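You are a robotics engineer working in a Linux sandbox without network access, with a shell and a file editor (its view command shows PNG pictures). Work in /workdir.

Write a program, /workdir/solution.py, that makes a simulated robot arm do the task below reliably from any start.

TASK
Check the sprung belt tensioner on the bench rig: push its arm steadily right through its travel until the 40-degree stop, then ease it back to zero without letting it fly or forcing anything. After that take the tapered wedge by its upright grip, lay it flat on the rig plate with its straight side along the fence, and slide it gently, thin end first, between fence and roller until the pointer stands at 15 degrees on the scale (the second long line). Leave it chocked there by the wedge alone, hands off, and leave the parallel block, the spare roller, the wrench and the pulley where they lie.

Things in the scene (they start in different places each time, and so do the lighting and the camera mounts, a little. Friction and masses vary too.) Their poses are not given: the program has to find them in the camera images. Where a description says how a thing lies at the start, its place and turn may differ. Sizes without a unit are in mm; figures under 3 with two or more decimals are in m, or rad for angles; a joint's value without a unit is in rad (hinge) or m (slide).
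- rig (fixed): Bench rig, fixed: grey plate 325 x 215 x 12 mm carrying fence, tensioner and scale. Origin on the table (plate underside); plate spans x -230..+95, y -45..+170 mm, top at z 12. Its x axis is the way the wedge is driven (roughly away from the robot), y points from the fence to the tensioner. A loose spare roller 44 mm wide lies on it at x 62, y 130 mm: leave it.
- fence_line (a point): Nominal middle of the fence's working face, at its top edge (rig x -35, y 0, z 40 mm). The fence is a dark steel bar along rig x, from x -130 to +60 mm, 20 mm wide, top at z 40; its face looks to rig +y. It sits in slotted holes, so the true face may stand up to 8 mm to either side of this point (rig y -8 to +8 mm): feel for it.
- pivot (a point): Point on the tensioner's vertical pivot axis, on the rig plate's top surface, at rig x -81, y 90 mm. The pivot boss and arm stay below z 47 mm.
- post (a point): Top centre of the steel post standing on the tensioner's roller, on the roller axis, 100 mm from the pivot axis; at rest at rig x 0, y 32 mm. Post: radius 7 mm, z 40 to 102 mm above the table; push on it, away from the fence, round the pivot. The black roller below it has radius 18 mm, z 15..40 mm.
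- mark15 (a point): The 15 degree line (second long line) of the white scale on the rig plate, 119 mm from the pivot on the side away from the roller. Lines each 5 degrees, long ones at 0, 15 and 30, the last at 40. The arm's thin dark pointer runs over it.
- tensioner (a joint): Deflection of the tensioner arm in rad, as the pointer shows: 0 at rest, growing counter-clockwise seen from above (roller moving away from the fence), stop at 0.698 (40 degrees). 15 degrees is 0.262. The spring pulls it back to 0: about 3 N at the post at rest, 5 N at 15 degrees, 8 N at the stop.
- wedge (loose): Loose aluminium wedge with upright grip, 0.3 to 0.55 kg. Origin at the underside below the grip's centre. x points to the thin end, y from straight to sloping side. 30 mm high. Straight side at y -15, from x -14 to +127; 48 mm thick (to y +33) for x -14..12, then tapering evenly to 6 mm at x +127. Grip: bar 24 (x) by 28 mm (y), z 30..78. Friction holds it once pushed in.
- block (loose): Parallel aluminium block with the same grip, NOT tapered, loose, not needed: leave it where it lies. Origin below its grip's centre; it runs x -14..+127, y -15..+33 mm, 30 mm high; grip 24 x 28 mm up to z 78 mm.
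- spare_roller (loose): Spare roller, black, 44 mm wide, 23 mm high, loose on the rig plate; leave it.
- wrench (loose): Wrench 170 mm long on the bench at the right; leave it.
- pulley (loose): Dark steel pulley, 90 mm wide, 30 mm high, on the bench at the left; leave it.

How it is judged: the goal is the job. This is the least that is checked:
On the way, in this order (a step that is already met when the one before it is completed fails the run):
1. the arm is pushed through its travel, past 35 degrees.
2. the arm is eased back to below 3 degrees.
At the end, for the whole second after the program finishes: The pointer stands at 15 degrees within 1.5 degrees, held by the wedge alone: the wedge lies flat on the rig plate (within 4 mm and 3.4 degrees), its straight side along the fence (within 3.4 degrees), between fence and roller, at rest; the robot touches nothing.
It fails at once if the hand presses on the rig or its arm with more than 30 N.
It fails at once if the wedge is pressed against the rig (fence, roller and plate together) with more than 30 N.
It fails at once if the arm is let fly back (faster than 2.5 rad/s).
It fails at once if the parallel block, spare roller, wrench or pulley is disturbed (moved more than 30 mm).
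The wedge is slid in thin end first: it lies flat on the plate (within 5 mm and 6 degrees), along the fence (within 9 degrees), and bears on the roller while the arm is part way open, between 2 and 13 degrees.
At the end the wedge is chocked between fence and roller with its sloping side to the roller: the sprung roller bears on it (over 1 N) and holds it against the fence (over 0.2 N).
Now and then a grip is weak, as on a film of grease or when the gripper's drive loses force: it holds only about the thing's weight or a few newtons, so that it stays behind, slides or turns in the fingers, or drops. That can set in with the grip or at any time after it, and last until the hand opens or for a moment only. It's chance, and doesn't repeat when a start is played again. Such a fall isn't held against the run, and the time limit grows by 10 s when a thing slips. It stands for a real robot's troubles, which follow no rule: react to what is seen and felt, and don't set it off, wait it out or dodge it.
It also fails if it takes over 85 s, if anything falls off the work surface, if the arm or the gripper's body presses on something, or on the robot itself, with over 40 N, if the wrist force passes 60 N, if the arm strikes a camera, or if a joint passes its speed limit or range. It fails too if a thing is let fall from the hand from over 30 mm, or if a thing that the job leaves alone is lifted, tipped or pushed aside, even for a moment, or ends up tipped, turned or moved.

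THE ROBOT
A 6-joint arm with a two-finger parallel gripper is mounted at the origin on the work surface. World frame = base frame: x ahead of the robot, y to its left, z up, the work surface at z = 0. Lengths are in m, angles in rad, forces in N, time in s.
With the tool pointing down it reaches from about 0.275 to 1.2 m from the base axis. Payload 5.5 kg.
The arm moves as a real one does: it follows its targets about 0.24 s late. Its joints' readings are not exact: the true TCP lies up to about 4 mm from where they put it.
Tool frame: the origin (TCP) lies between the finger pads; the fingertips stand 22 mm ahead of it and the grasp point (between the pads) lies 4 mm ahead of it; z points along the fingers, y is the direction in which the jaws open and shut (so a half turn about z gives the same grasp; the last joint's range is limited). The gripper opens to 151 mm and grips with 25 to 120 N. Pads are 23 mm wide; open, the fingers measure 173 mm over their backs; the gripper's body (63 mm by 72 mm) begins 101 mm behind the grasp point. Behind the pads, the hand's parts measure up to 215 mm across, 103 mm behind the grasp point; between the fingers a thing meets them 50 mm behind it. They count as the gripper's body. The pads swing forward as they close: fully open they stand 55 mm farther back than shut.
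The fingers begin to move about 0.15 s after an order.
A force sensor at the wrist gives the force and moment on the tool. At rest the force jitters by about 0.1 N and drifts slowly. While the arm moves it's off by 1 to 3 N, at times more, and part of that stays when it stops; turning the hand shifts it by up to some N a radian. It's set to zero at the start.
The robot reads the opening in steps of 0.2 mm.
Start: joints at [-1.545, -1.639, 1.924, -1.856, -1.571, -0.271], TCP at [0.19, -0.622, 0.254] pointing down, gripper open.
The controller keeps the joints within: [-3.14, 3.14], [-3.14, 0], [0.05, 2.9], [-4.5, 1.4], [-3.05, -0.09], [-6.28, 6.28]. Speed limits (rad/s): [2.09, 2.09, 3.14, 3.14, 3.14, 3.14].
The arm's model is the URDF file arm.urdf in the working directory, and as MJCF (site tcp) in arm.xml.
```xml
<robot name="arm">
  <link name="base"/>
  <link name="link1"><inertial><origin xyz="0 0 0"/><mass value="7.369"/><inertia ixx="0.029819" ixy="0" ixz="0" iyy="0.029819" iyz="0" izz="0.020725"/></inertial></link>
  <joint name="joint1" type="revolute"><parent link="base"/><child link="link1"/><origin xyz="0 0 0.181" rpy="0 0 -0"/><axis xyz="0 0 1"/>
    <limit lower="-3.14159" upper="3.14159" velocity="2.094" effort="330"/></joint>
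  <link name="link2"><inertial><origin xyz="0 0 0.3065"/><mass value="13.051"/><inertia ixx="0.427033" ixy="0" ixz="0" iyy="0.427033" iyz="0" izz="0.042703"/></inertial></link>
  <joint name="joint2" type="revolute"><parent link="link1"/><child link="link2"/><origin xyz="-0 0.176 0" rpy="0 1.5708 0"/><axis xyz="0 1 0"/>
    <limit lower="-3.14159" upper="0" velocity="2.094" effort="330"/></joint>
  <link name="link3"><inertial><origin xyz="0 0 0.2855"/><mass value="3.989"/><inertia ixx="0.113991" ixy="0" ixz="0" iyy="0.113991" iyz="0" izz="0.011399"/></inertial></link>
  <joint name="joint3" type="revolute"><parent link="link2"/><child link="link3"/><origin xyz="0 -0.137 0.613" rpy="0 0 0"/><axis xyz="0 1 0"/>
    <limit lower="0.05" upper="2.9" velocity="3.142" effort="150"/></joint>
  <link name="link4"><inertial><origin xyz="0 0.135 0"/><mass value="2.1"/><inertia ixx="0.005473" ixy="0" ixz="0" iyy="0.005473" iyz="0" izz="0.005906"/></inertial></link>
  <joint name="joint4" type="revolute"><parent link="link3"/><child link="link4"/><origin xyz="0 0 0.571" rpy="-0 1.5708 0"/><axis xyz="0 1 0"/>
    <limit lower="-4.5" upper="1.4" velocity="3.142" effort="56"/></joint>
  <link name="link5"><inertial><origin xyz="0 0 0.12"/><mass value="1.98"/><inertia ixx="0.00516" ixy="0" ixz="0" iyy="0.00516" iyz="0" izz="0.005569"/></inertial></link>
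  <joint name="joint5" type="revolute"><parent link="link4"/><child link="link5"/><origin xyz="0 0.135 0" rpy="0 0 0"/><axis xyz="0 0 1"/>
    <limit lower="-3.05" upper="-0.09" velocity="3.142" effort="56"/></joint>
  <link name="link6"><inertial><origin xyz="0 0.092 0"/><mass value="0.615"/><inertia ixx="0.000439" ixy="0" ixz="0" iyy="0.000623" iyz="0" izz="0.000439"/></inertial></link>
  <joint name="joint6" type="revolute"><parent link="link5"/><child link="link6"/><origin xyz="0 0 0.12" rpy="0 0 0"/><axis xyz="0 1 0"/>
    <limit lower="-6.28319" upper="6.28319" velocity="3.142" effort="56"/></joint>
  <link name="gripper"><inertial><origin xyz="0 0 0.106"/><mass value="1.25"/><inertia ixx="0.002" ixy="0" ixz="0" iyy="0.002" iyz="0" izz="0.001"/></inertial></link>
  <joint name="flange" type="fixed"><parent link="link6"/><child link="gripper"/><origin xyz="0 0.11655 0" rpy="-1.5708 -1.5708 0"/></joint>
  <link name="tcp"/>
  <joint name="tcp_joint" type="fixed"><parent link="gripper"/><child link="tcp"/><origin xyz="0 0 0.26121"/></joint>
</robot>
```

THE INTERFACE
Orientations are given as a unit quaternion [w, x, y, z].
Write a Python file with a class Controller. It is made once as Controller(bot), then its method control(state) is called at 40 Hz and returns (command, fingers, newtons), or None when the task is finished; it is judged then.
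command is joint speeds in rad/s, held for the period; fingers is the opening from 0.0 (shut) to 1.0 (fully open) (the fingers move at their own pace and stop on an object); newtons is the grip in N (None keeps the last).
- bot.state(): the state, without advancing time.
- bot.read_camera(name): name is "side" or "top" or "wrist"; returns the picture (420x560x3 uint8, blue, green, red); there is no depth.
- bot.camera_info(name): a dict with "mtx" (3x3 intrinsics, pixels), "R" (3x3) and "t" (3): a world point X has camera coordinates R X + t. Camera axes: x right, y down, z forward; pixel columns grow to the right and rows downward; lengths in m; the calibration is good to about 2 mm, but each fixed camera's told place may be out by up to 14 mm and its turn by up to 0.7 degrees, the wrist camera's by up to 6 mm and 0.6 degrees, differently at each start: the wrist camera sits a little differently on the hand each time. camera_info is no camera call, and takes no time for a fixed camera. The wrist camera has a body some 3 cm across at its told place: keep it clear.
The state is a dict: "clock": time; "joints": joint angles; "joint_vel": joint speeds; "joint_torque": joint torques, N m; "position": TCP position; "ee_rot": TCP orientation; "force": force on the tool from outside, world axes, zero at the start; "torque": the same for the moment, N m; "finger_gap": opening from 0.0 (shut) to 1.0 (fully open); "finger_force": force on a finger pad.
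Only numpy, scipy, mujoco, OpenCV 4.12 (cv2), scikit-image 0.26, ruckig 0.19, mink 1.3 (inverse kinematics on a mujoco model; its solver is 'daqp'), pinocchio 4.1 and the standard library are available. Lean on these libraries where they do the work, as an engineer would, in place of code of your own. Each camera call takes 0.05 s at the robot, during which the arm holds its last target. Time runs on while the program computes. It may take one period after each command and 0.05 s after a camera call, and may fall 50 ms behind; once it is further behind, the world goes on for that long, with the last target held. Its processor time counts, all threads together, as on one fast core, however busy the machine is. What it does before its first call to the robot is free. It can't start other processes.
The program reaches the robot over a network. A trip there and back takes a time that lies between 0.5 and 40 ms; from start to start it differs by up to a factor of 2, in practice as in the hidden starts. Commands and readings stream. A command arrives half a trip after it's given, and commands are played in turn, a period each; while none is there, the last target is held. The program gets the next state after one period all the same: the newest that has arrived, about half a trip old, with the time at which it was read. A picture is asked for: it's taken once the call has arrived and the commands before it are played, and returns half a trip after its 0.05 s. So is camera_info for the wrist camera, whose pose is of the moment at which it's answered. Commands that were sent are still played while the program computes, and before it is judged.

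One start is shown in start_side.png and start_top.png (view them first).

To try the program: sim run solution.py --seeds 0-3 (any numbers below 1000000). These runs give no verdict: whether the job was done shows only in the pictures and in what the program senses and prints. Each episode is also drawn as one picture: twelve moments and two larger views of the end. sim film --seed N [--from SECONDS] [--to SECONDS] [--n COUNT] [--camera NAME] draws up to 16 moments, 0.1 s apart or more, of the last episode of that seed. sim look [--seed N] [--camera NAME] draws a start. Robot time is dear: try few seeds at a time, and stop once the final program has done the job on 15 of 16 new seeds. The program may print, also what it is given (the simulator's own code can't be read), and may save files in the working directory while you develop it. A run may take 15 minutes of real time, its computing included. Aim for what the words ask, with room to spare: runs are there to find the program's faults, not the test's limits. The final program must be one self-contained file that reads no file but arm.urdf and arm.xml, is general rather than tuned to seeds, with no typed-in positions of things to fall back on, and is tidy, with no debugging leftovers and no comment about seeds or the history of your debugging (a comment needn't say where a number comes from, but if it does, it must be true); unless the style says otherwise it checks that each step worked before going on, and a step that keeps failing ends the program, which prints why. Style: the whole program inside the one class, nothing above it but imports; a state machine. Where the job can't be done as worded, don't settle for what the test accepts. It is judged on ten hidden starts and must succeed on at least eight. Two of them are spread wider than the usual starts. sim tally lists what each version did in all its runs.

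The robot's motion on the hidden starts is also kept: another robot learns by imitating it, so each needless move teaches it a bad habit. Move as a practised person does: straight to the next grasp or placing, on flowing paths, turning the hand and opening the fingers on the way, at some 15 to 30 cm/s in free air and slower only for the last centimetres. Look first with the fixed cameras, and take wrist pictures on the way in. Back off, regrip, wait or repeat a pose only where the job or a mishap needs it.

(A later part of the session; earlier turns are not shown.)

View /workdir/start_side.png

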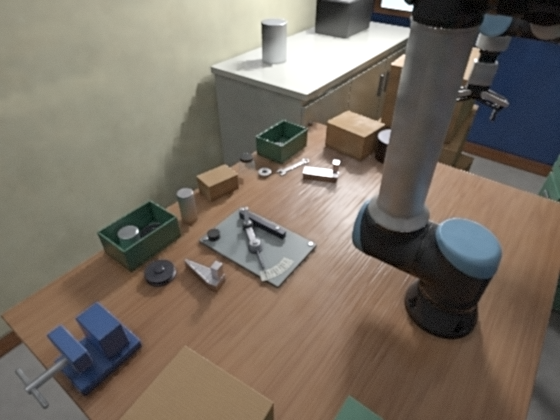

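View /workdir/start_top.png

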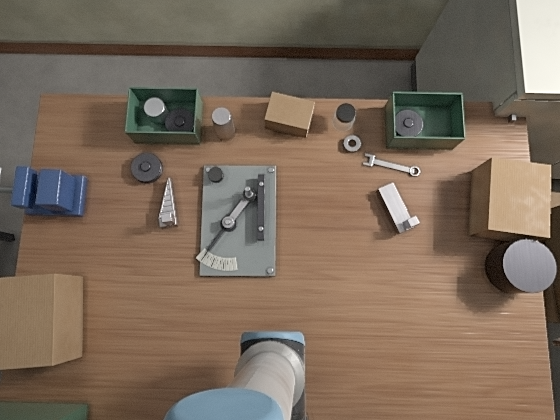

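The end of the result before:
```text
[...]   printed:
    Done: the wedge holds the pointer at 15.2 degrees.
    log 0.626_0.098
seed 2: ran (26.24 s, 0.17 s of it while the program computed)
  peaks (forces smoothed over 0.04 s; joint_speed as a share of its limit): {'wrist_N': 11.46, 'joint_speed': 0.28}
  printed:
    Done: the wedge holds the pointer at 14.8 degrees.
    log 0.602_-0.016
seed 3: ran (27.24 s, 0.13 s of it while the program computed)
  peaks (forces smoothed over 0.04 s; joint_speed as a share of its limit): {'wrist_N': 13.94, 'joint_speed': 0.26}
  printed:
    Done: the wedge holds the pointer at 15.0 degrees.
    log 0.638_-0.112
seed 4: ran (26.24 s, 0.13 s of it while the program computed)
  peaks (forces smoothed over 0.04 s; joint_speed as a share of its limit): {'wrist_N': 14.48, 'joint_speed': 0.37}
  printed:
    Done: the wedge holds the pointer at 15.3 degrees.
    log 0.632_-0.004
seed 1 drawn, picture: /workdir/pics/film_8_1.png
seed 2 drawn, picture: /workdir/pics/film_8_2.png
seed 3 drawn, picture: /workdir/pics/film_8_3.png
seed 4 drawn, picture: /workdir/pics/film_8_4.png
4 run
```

```bash
cd /workdir; for k in 0.602_ 0.638_ 0.632_ 0.626_; do echo $k; python3 dev/show.py $k; done
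```

View /tmp/m.png

View /tmp/p.png

```text
0.602_
  2.9 approach_p  12ms mount[-1.  -3.4 -1.5  2.3 -0.6  0.1] rig[ 602.   -16.     0.     0.     0.  -210.5] fence 0.0 ang 0.00 w[ 598.   328.     0.     0.     0.  -125.5] fing1.00
  2.9 approach_p  24ms mount[-1.3 -3.6  0.5  1.4  0.7  0.9] rig[ 595.1  -19.2    1.4    0.3    0.  -199. ] fence 0.0 ang 0.00 w[ 598.   328.     1.4    0.     0.  -125.5] plat1.00
  3.5 approach_p  48ms mount[-0.8 -4.8 -0.6 -3.9 -1.6 -0.6] rig[ 592.5  -18.3    0.6    0.4   -1.2 -200.3] fence -7.5 ang 0.01 w[ 598.   328.     0.6    0.     0.  -125.5] plat0.96 fenc0.77 arm0.59
 10.9 ease_back   24ms mount[-0.6 -4.6 -0.5 -3.1 -2.4 -1.2] rig[ 592.3  -18.     0.6    0.1   -1.2 -200.8] fence -7.5 ang -0.65 w[ 588.5  325.7    0.6    0.     0.  -125.5] plat1.00 arm0.72
 12.4 approach_w  48ms mount[-0.5 -4.7 -0.2 -3.6 -2.8 -1.4] rig[ 592.2  -18.1    0.8   -0.    -1.  -200.8] fence -7.5 ang -0.64 w[ 584.   326.9    0.9    0.2   -0.2 -125.6] wedg0.82 slop1.00 grip0.64
 12.9 approach_w  32ms mount[-0.4 -4.6 -0.  -3.1 -3.5 -1.6] rig[ 592.1  -18.     0.9    0.2   -1.  -200.8] fence -7.4 ang -0.64 w[ 584.1  326.6    1.3   -0.    -0.6 -125.6] wedg1.00 slop1.00 grip0.55
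 14.5 carry       28ms mount[-0.5 -4.6  0.2 -3.2 -3.7 -1.9] rig[ 592.   -17.8    0.7    0.2   -1.  -200.6] fence -7.4 ang -0.64 w[  0.7  -0.  -57.5   6.4  13.8  -5.9] wedg0.95 slop1.00 grip0.33
 14.5 carry       23ms mount[-0.8 -4.7  0.5 -2.8 -3.7 -3.5] rig[ 591.8  -17.5    0.5    0.5   -0.9 -199. ] fence -7.4 ang -0.64 w[  0.4  -0.7 -60.1   0.7   0.5  -0.6] wedg0.90 slop1.00 grip0.17
 15.5 carry       40ms mount[-0.8 -4.7  0.5 -2.9 -3.7 -3.5] rig[ 591.8  -17.5    0.5    0.5   -0.8 -199. ] fence -7.4 ang -0.64 w[  0.8  -0.4 -59.5  12.3   9.8  -3.2] wedg1.00 slop1.00 grip0.33
 15.5 carry       36ms mount[-0.9 -4.7  0.4 -2.9 -3.7 -3.7] rig[ 591.8  -17.4    0.6    0.5   -0.8 -198.9] fence -7.4 ang -0.64 w[  0.5  -0.7 -60.1   0.9   0.7  -0.7] wedg0.86 slop1.00 grip0.17
 16.3 carry       36ms mount[-1.  -4.7  0.4 -2.9 -3.7 -3.7] rig[ 591.7  -17.3    0.6    0.5   -0.8 -198.8] fence -7.4 ang -0.64 w[  1.1  -0.8 -58.7  10.5  20.   -5.3] wedg1.00 slop0.96 grip0.67
 16.3 carry       32ms mount[-0.9 -4.7  0.5 -2.9 -3.7 -3.9] rig[ 591.8  -17.4    0.5    0.5   -0.8 -198.7] fence -7.4 ang -0.64 w[  0.5  -0.8 -60.1   1.    0.7  -0.7] wedg0.52 slop0.92 grip0.00
 22.4 slide       36ms mount[-0.8 -4.9  0.4 -3.8 -3.8 -4.2] rig[ 591.6  -18.     0.7    0.7   -0.8 -198. ] fence -7.4 ang 10.23 w[  0.6  -0.7 -60.1   0.8   0.8  -0.6] plat0.88 arm0.69
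 23.2 slide       40ms mount[-0.7 -4.9  0.4 -3.7 -4.2 -4.3] rig[ 591.5  -17.9    0.7    1.    -0.9 -198.2] fence -7.4 ang 13.88 w[  0.6  -0.7 -60.1   0.9   0.8  -0.6] plat0.95 arm0.73
 23.6 slide       24ms mount[-0.6 -4.9  0.4 -3.8 -4.6 -4.3] rig[ 591.5  -17.9    0.7    1.2   -1.  -198.3] fence -7.4 ang 14.62 w[  0.6  -0.7 -60.1   0.9   0.9  -0.6] plat0.91 arm0.73
 24.9 release     36ms mount[-0.5 -4.8  0.2 -3.1 -5.  -4.3] rig[ 591.7  -17.9    0.6    1.5   -1.2 -198.1] fence -7.4 ang 14.75 w[ 580.6   -8.    12.6    0.     0.  -198. ] plat0.88 arm0.78
 24.9 release     48ms mount[-0.4 -4.8  0.2 -3.1 -5.4 -4.4] rig[ 591.6  -17.9    0.7    1.6   -1.  -198.1] fence -7.4 ang 14.75 w[ 581.7   -8.4   12.8   -0.1   -0.5 -201.4] wedg0.91 slop0.96 grip0.55
0.638_
  2.6 approach_p  12ms mount[ 0.3 -0.5 -2.   0.1  0.2  0.1] rig[ 638.  -112.     0.     0.     0.    42.1] fence 0.0 ang 0.00 w[ 510.   440.     0.     0.     0.  -188.2] fing1.00
  2.6 approach_p  18ms mount[-0.4 -0.8  1.4 -1.   2.9  1.5] rig[ 638.6 -102.4    3.1    0.4    0.4   48.9] fence 0.0 ang 0.00 w[ 510.   440.     3.1    0.     0.  -188.2] plat0.98
  3.2 approach_p  48ms mount[ 0.  -1.4  1.9 -3.5  1.1  0.7] rig[ 637.9 -102.1    3.5    0.7   -0.3   49.1] fence -5.7 ang 0.01 w[ 510.   440.     3.5    0.     0.  -188.2] plat0.96 fenc0.67 arm0.78
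 10.5 ease_back   36ms mount[ 0.1 -1.1  1.8 -2.4  0.9  0.5] rig[ 638.  -101.9    3.4    0.5   -0.2   48.3] fence -5.7 ang -0.35 w[ 509.9  449.9    3.4    0.     0.  -188.2] plat1.00 arm0.78
 12.9 approach_w  44ms mount[ 0.2 -1.1  1.9 -2.2  0.4  0.3] rig[ 637.9 -101.9    3.6    0.6   -0.2   48.4] fence -5.7 ang -0.35 w[ 509.7  452.1    3.7   -0.2   -0.2 -182.5] wedg0.94 slop1.00 grip0.50
 13.3 approach_w  24ms mount[ 0.3 -1.   2.  -1.9  0.   0.3] rig[ 637.9 -101.8    3.7    0.7   -0.2   48.3] fence -5.7 ang -0.36 w[ 510.   452.2    3.9   -0.4   -0.4 -182. ] wedg0.94 slop1.00 grip0.45
 14.9 carry       36ms mount[ 0.3 -1.   2.3 -2.  -0.2  0.3] rig[ 637.8 -101.9    3.4    0.7   -0.1   48.3] fence -5.7 ang -0.36 w[  0.7   0.6 -58.7   8.4  17.6  -2.8] wedg1.00 slop1.00 grip0.33
 14.9 carry       32ms mount[ 0.4 -1.   2.9 -1.9 -1.   2.4] rig[ 637.6 -102.     2.9    0.7   -0.1   46.1] fence -5.7 ang -0.36 w[  0.3  -0.1 -60.4  -0.9   1.1   0.3] wedg0.76 slop1.00 grip0.00
 16.8 carry       40ms mount[ 0.4 -1.   2.8 -1.9 -1.2  2.3] rig[ 637.6 -102.     3.     0.7   -0.1   46.1] fence -5.7 ang -0.36 w[  1.   -0.5 -61.    9.   18.8  -2.9] wedg1.00 slop1.00 grip0.33
 16.8 carry       36ms mount[ 0.4 -1.   2.6 -2.  -1.1  2.6] rig[ 637.6 -102.     3.2    0.7   -0.1   45.8] fence -5.7 ang -0.35 w[  0.4  -0.1 -60.4  -0.1   1.4   0.4] wedg0.71 slop1.00 grip0.00
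 17.6 carry       40ms mount[ 0.4 -1.   2.5 -2.  -1.2  2.5] rig[ 637.6 -101.9    3.3    0.7   -0.1   45.9] fence -5.7 ang -0.35 w[  1.2  -0.9 -61.5   9.7  22.6  -4.9] wedg1.00 slop1.00 grip0.33
 17.6 carry       36ms mount[ 0.4 -1.   2.5 -2.  -1.1  2.6] rig[ 637.7 -101.9    3.3    0.7   -0.1   45.9] fence -5.7 ang -0.35 w[  0.4  -0.1 -60.4   0.    1.4   0.4] wedg0.43 slop0.96 grip0.00
 23.5 slide       36ms mount[ 0.6 -1.1  2.5 -2.7 -1.8  2.4] rig[ 637.4 -102.     3.2    1.3   -0.1   46.1] fence -5.7 ang 10.16 w[  0.4  -0.1 -60.4   0.1   1.4   0.4] plat0.96 arm0.78
 24.3 slide       24ms mount[ 0.6 -1.2  2.4 -2.7 -1.7  2.4] rig[ 637.5 -102.     3.1    1.4   -0.    46.1] fence -5.7 ang 14.15 w[  0.4  -0.1 -60.4  -0.1   1.3   0.4] plat0.95 arm0.83
 24.6 slide       28ms mount[ 0.6 -1.1  2.4 -2.6 -1.6  2.4] rig[ 637.6 -102.     3.1    1.4   -0.1   46.1] fence -5.7 ang 14.66 w[  0.4  -0.1 -60.4  -0.1   1.3   0.4] plat0.95 arm0.79
 25.8 release     24ms mount[ 0.6 -0.9  2.3 -1.8 -1.8  2.5] rig[ 637.7 -102.1    2.9    1.8   -0.5   46.2] fence -5.7 ang 14.96 w[619.7 -93.5  14.9   0.    0.   45.5] plat0.97 arm0.83
 25.8 release     28ms mount[ 0.7 -0.9  2.3 -1.7 -2.1  2.4] rig[ 637.7 -102.     3.     1.9   -0.4   46.2] fence -5.7 ang 14.96 w[620.7 -93.8  15.2  -0.1  -0.3  46.2] wedg1.00 slop1.00 grip0.59
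0.632_
  2.9 approach_p  12ms mount[ 0.2  1.8 -2.1 -1.5  0.2  0.1] rig[ 632.    -4.     0.     0.     0.  -210.5] fence 0.0 ang 0.00 w[ 538. -352.    0.    0.    0.    0.] fing1.00
  2.9 approach_p  24ms mount[-0.   1.5 -1.  -2.4  1.1  0.7] rig[ 643.6   -4.9    0.8    0.2    0.  -195.8] fence 0.0 ang 0.00 w[ 538.  -352.     0.8    0.     0.     0. ] plat1.00
  3.5 approach_p  32ms mount[-0.   1.1 -1.4 -4.3  1.1  1.3] rig[ 643.8   -5.2    0.5    0.6   -0.3 -196.5] fence -5.4 ang 0.01 w[ 538.  -352.     0.5    0.     0.     0. ] plat0.96 fenc0.79 arm0.76
 10.8 ease_back   28ms mount[-0.1  0.7 -1.5 -5.8  1.2  1.6] rig[ 643.8   -5.4    0.5    0.8   -0.5 -196.4] fence -5.4 ang 0.36 w[ 549.8 -353.2    0.5    0.     0.     0. ] plat1.00 arm0.67
 12.5 approach_w  44ms mount[ 0.1  0.7 -1.4 -5.8  0.6  1.4] rig[ 643.7   -5.3    0.5    0.9   -0.4 -196.3] fence -5.4 ang 0.36 w[ 553.9 -357.9    0.6   -0.    -0.3  -14.5] wedg1.00 slop1.00 grip0.68
 13.0 approach_w  24ms mount[ 0.2  0.8 -1.2 -5.6 -0.   1.2] rig[ 643.6   -5.3    0.6    1.1   -0.3 -196.3] fence -5.4 ang 0.35 w[ 553.6 -357.8    0.8   -0.1   -0.6  -12.6] wedg1.00 slop1.00 grip0.55
 14.6 carry       22ms mount[ 0.2  0.8 -1.1 -5.7 -0.3  1.2] rig[ 643.5   -5.1    0.5    1.2   -0.2 -196.3] fence -5.4 ang 0.35 w[  1.    0.7 -59.8   0.8  21.6  -3. ] wedg1.00 slop1.00 grip0.33
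 14.6 carry       20ms mount[ 0.4  0.8 -0.2 -5.9 -1.1  4.2] rig[ 643.2   -5.5   -0.3    1.    -0.3 -199.4] fence -5.4 ang 0.36 w[  0.2   0.7 -60.3   0.1   0.8   0.6] wedg0.67 slop1.00 grip0.33
 15.9 carry       30ms mount[ 0.4  0.8 -0.4 -5.8 -1.4  4.1] rig[ 643.2   -5.3   -0.1    1.1   -0.2 -199.4] fence -5.4 ang 0.35 w[  1.2  -0.4 -59.9 -10.6  25.   -1.6] wedg1.00 slop1.00 grip0.33
 15.9 carry       28ms mount[ 0.4  0.7  0.2 -6.1 -1.3  4.5] rig[ 643.1   -5.5   -0.6    1.    -0.2 -199.8] fence -5.4 ang 0.36 w[  0.2   0.6 -60.3   1.1   0.8   0.7] wedg0.48 slop1.00 grip0.33
 16.7 carry       24ms mount[ 0.4  0.7  0.  -5.9 -1.6  4.4] rig[ 643.1   -5.3   -0.4    1.1   -0.2 -199.8] fence -5.4 ang 0.35 w[  1.4  -0.6 -59.5 -15.4  29.7  -2.3] wedg1.00 slop1.00 grip0.33
 16.7 carry       24ms mount[ 0.4  0.7  0.5 -6.  -1.4  4.6] rig[ 643.    -5.6   -0.9    1.    -0.2 -199.9] fence -5.4 ang 0.36 w[  0.2   0.6 -60.2   1.2   0.8   0.7] wedg0.43 slop1.00 grip0.33
 22.4 slide       40ms mount[ 0.7  0.9  0.2 -5.2 -2.7  4.5] rig[ 643.5   -5.3   -0.5    1.8   -0.9 -200.1] fence -5.4 ang 9.85 w[  0.2   0.7 -60.2   1.7   0.8   0.7] plat0.96 arm0.75
 23.2 slide       24ms mount[ 0.7  1.   0.  -4.8 -2.8  4.5] rig[ 643.9   -5.2   -0.4    2.    -1.1 -200.2] fence -5.4 ang 14.08 w[  0.3   0.8 -60.1   1.9   0.8   0.7] plat0.95 arm0.74
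 23.5 slide       36ms mount[ 0.7  1.  -0.1 -4.6 -2.9  4.5] rig[ 644.    -5.2   -0.4    2.2   -1.2 -200.2] fence -5.4 ang 14.67 w[  0.3   0.8 -60.1   2.    0.8   0.7] plat0.95 arm0.75
 24.8 release     36ms mount[ 0.8  1.3 -0.3 -3.1 -3.1  4.6] rig[ 644.3   -5.4   -0.7    2.8   -1.9 -200.2] fence -5.4 ang 15.35 w[ 629.1    7.6   11.3    0.     0.  -200.5] plat0.97 arm0.74
 24.8 release     40ms mount[ 0.9  1.3 -0.3 -3.2 -3.6  4.5] rig[ 644.2   -5.3   -0.6    2.8   -1.7 -200.2] fence -5.4 ang 15.35 w[ 630.8    6.1   11.6   -0.    -0.5 -201.9] wedg1.00 slop1.00 grip0.41
0.626_
  3.2 approach_p  12ms mount[ 3.4 -2.2 -1.8  1.5  2.3  0. ] rig[626.   98.    0.    0.    0.  210.5] fence 0.0 ang 0.00 w[ 522. -392.    0.    0.    0. -251.] fing1.00
  3.2 approach_p  24ms mount[ 3.2 -2.6  0.1 -0.   3.   0.6] rig[642.8  81.7   1.8   0.3   0.1 235.2] fence 0.0 ang 0.00 w[ 522.  -392.     1.8    0.     0.  -251. ] plat0.93
  3.8 approach_p  50ms mount[ 3.6 -2.9  0.5 -1.2  1.5  0.7] rig[643.2  81.3   2.3   0.4  -0.4 234.8] fence -1.5 ang -0.01 w[ 522.  -392.     2.3    0.     0.  -251. ] plat0.96 fenc0.93 arm0.57
 11.0 ease_back   32ms mount[ 3.6 -2.5  0.3  0.3  1.3  0.6] rig[643.4  81.7   2.1   0.2  -0.3 233.9] fence -1.6 ang -2.04 w[ 539.2 -408.7    2.1    0.     0.  -251. ] plat0.56 arm0.63
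 13.1 approach_w  44ms mount[ 3.6 -2.5  0.3  0.3  1.3  0.6] rig[643.4  81.7   2.    0.2  -0.3 233.9] fence -1.6 ang -2.05 w[ 535.9 -419.4    2.    -0.1    0.  -215.9] wedg0.80 slop1.00 grip0.77
 13.6 approach_w  28ms mount[ 3.8 -2.4  0.5  0.8  0.6  0.5] rig[643.3  81.7   2.2   0.3  -0.3 233.9] fence -1.5 ang -2.04 w[ 535.7 -419.4    2.4   -0.2   -0.2 -215.8] wedg1.00 slop1.00 grip0.59
 15.2 carry       20ms mount[ 3.8 -2.4  0.4  1.   0.3  0.8] rig[643.4  81.8   2.4   0.3  -0.3 233.4] fence -1.5 ang -2.04 w[ -0.   -0.9 -59.1 -27.8  -7.1   4.4] wedg1.00 slop1.00 grip0.50
 15.2 carry       32ms mount[ 3.9 -2.4  1.8  1.1  0.2  0.8] rig[643.1  81.5   1.1   0.3  -0.3 233.5] fence -1.5 ang -2.04 w[ -0.1  -0.2 -60.    0.9  -0.8   0.1] wedg1.00 slop1.00 grip0.17
 16.8 carry       46ms mount[ 3.9 -2.5  1.9  1.   0.2  0.8] rig[643.1  81.4   1.    0.3  -0.3 233.5] fence -1.5 ang -2.03 w[ -0.    0.3 -59.2  15.1   2.6   0.5] wedg1.00 slop1.00 grip0.33
 16.8 carry       34ms mount[ 3.9 -2.4  1.8  1.1  0.   1.3] rig[643.1  81.5   1.1   0.3  -0.3 232.9] fence -1.5 ang -2.04 w[ -0.1  -0.2 -60.    0.9  -0.7   0.2] wedg1.00 slop1.00 grip0.00
 17.6 carry       36ms mount[ 3.9 -2.5  1.8  1.   0.   1.4] rig[643.1  81.4   1.1   0.3  -0.3 232.8] fence -1.5 ang -2.03 w[  0.    0.  -59.6  15.9   3.2   1.2] wedg0.90 slop1.00 grip0.33
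 17.6 carry       28ms mount[ 3.9 -2.4  1.7  1.1 -0.   1.4] rig[643.2  81.5   1.2   0.3  -0.3 232.8] fence -1.5 ang -2.04 w[ -0.1  -0.2 -60.    1.1  -0.7   0.2] wedg0.71 slop1.00 grip0.00
 23.2 slide       40ms mount[ 4.1 -2.   1.7  3.  -1.   1.8] rig[643.1  82.6   1.    0.6  -0.4 231.8] fence -1.6 ang 7.40 w[ -0.1  -0.2 -60.    1.6  -0.8   0.1] plat0.63 arm0.57
 24.4 slide       38ms mount[ 4.1 -1.9  1.7  3.1 -1.1  1.7] rig[643.   82.6   0.9   0.6  -0.4 231.9] fence -1.6 ang 14.61 w[ -0.1  -0.2 -60.    1.8  -0.7   0.1] plat0.63 arm0.67
 25.7 release     30ms mount[ 4.1 -2.   1.7  2.9 -0.8  1.7] rig[643.1  82.7   0.8   0.2  -0.2 232. ] fence -1.6 ang 15.17 w[622.8  89.9  12.8   0.    0.  232.6] plat0.59 arm0.78
 25.7 release     28ms mount[ 4.1 -2.   1.7  2.9 -1.1  1.6] rig[643.   82.7   0.9   0.2  -0.1 232. ] fence -1.6 ang 15.17 w[623.4  89.6  13.1  -0.   -0.2 237.3] wedg1.00 slop1.00 grip0.41
```

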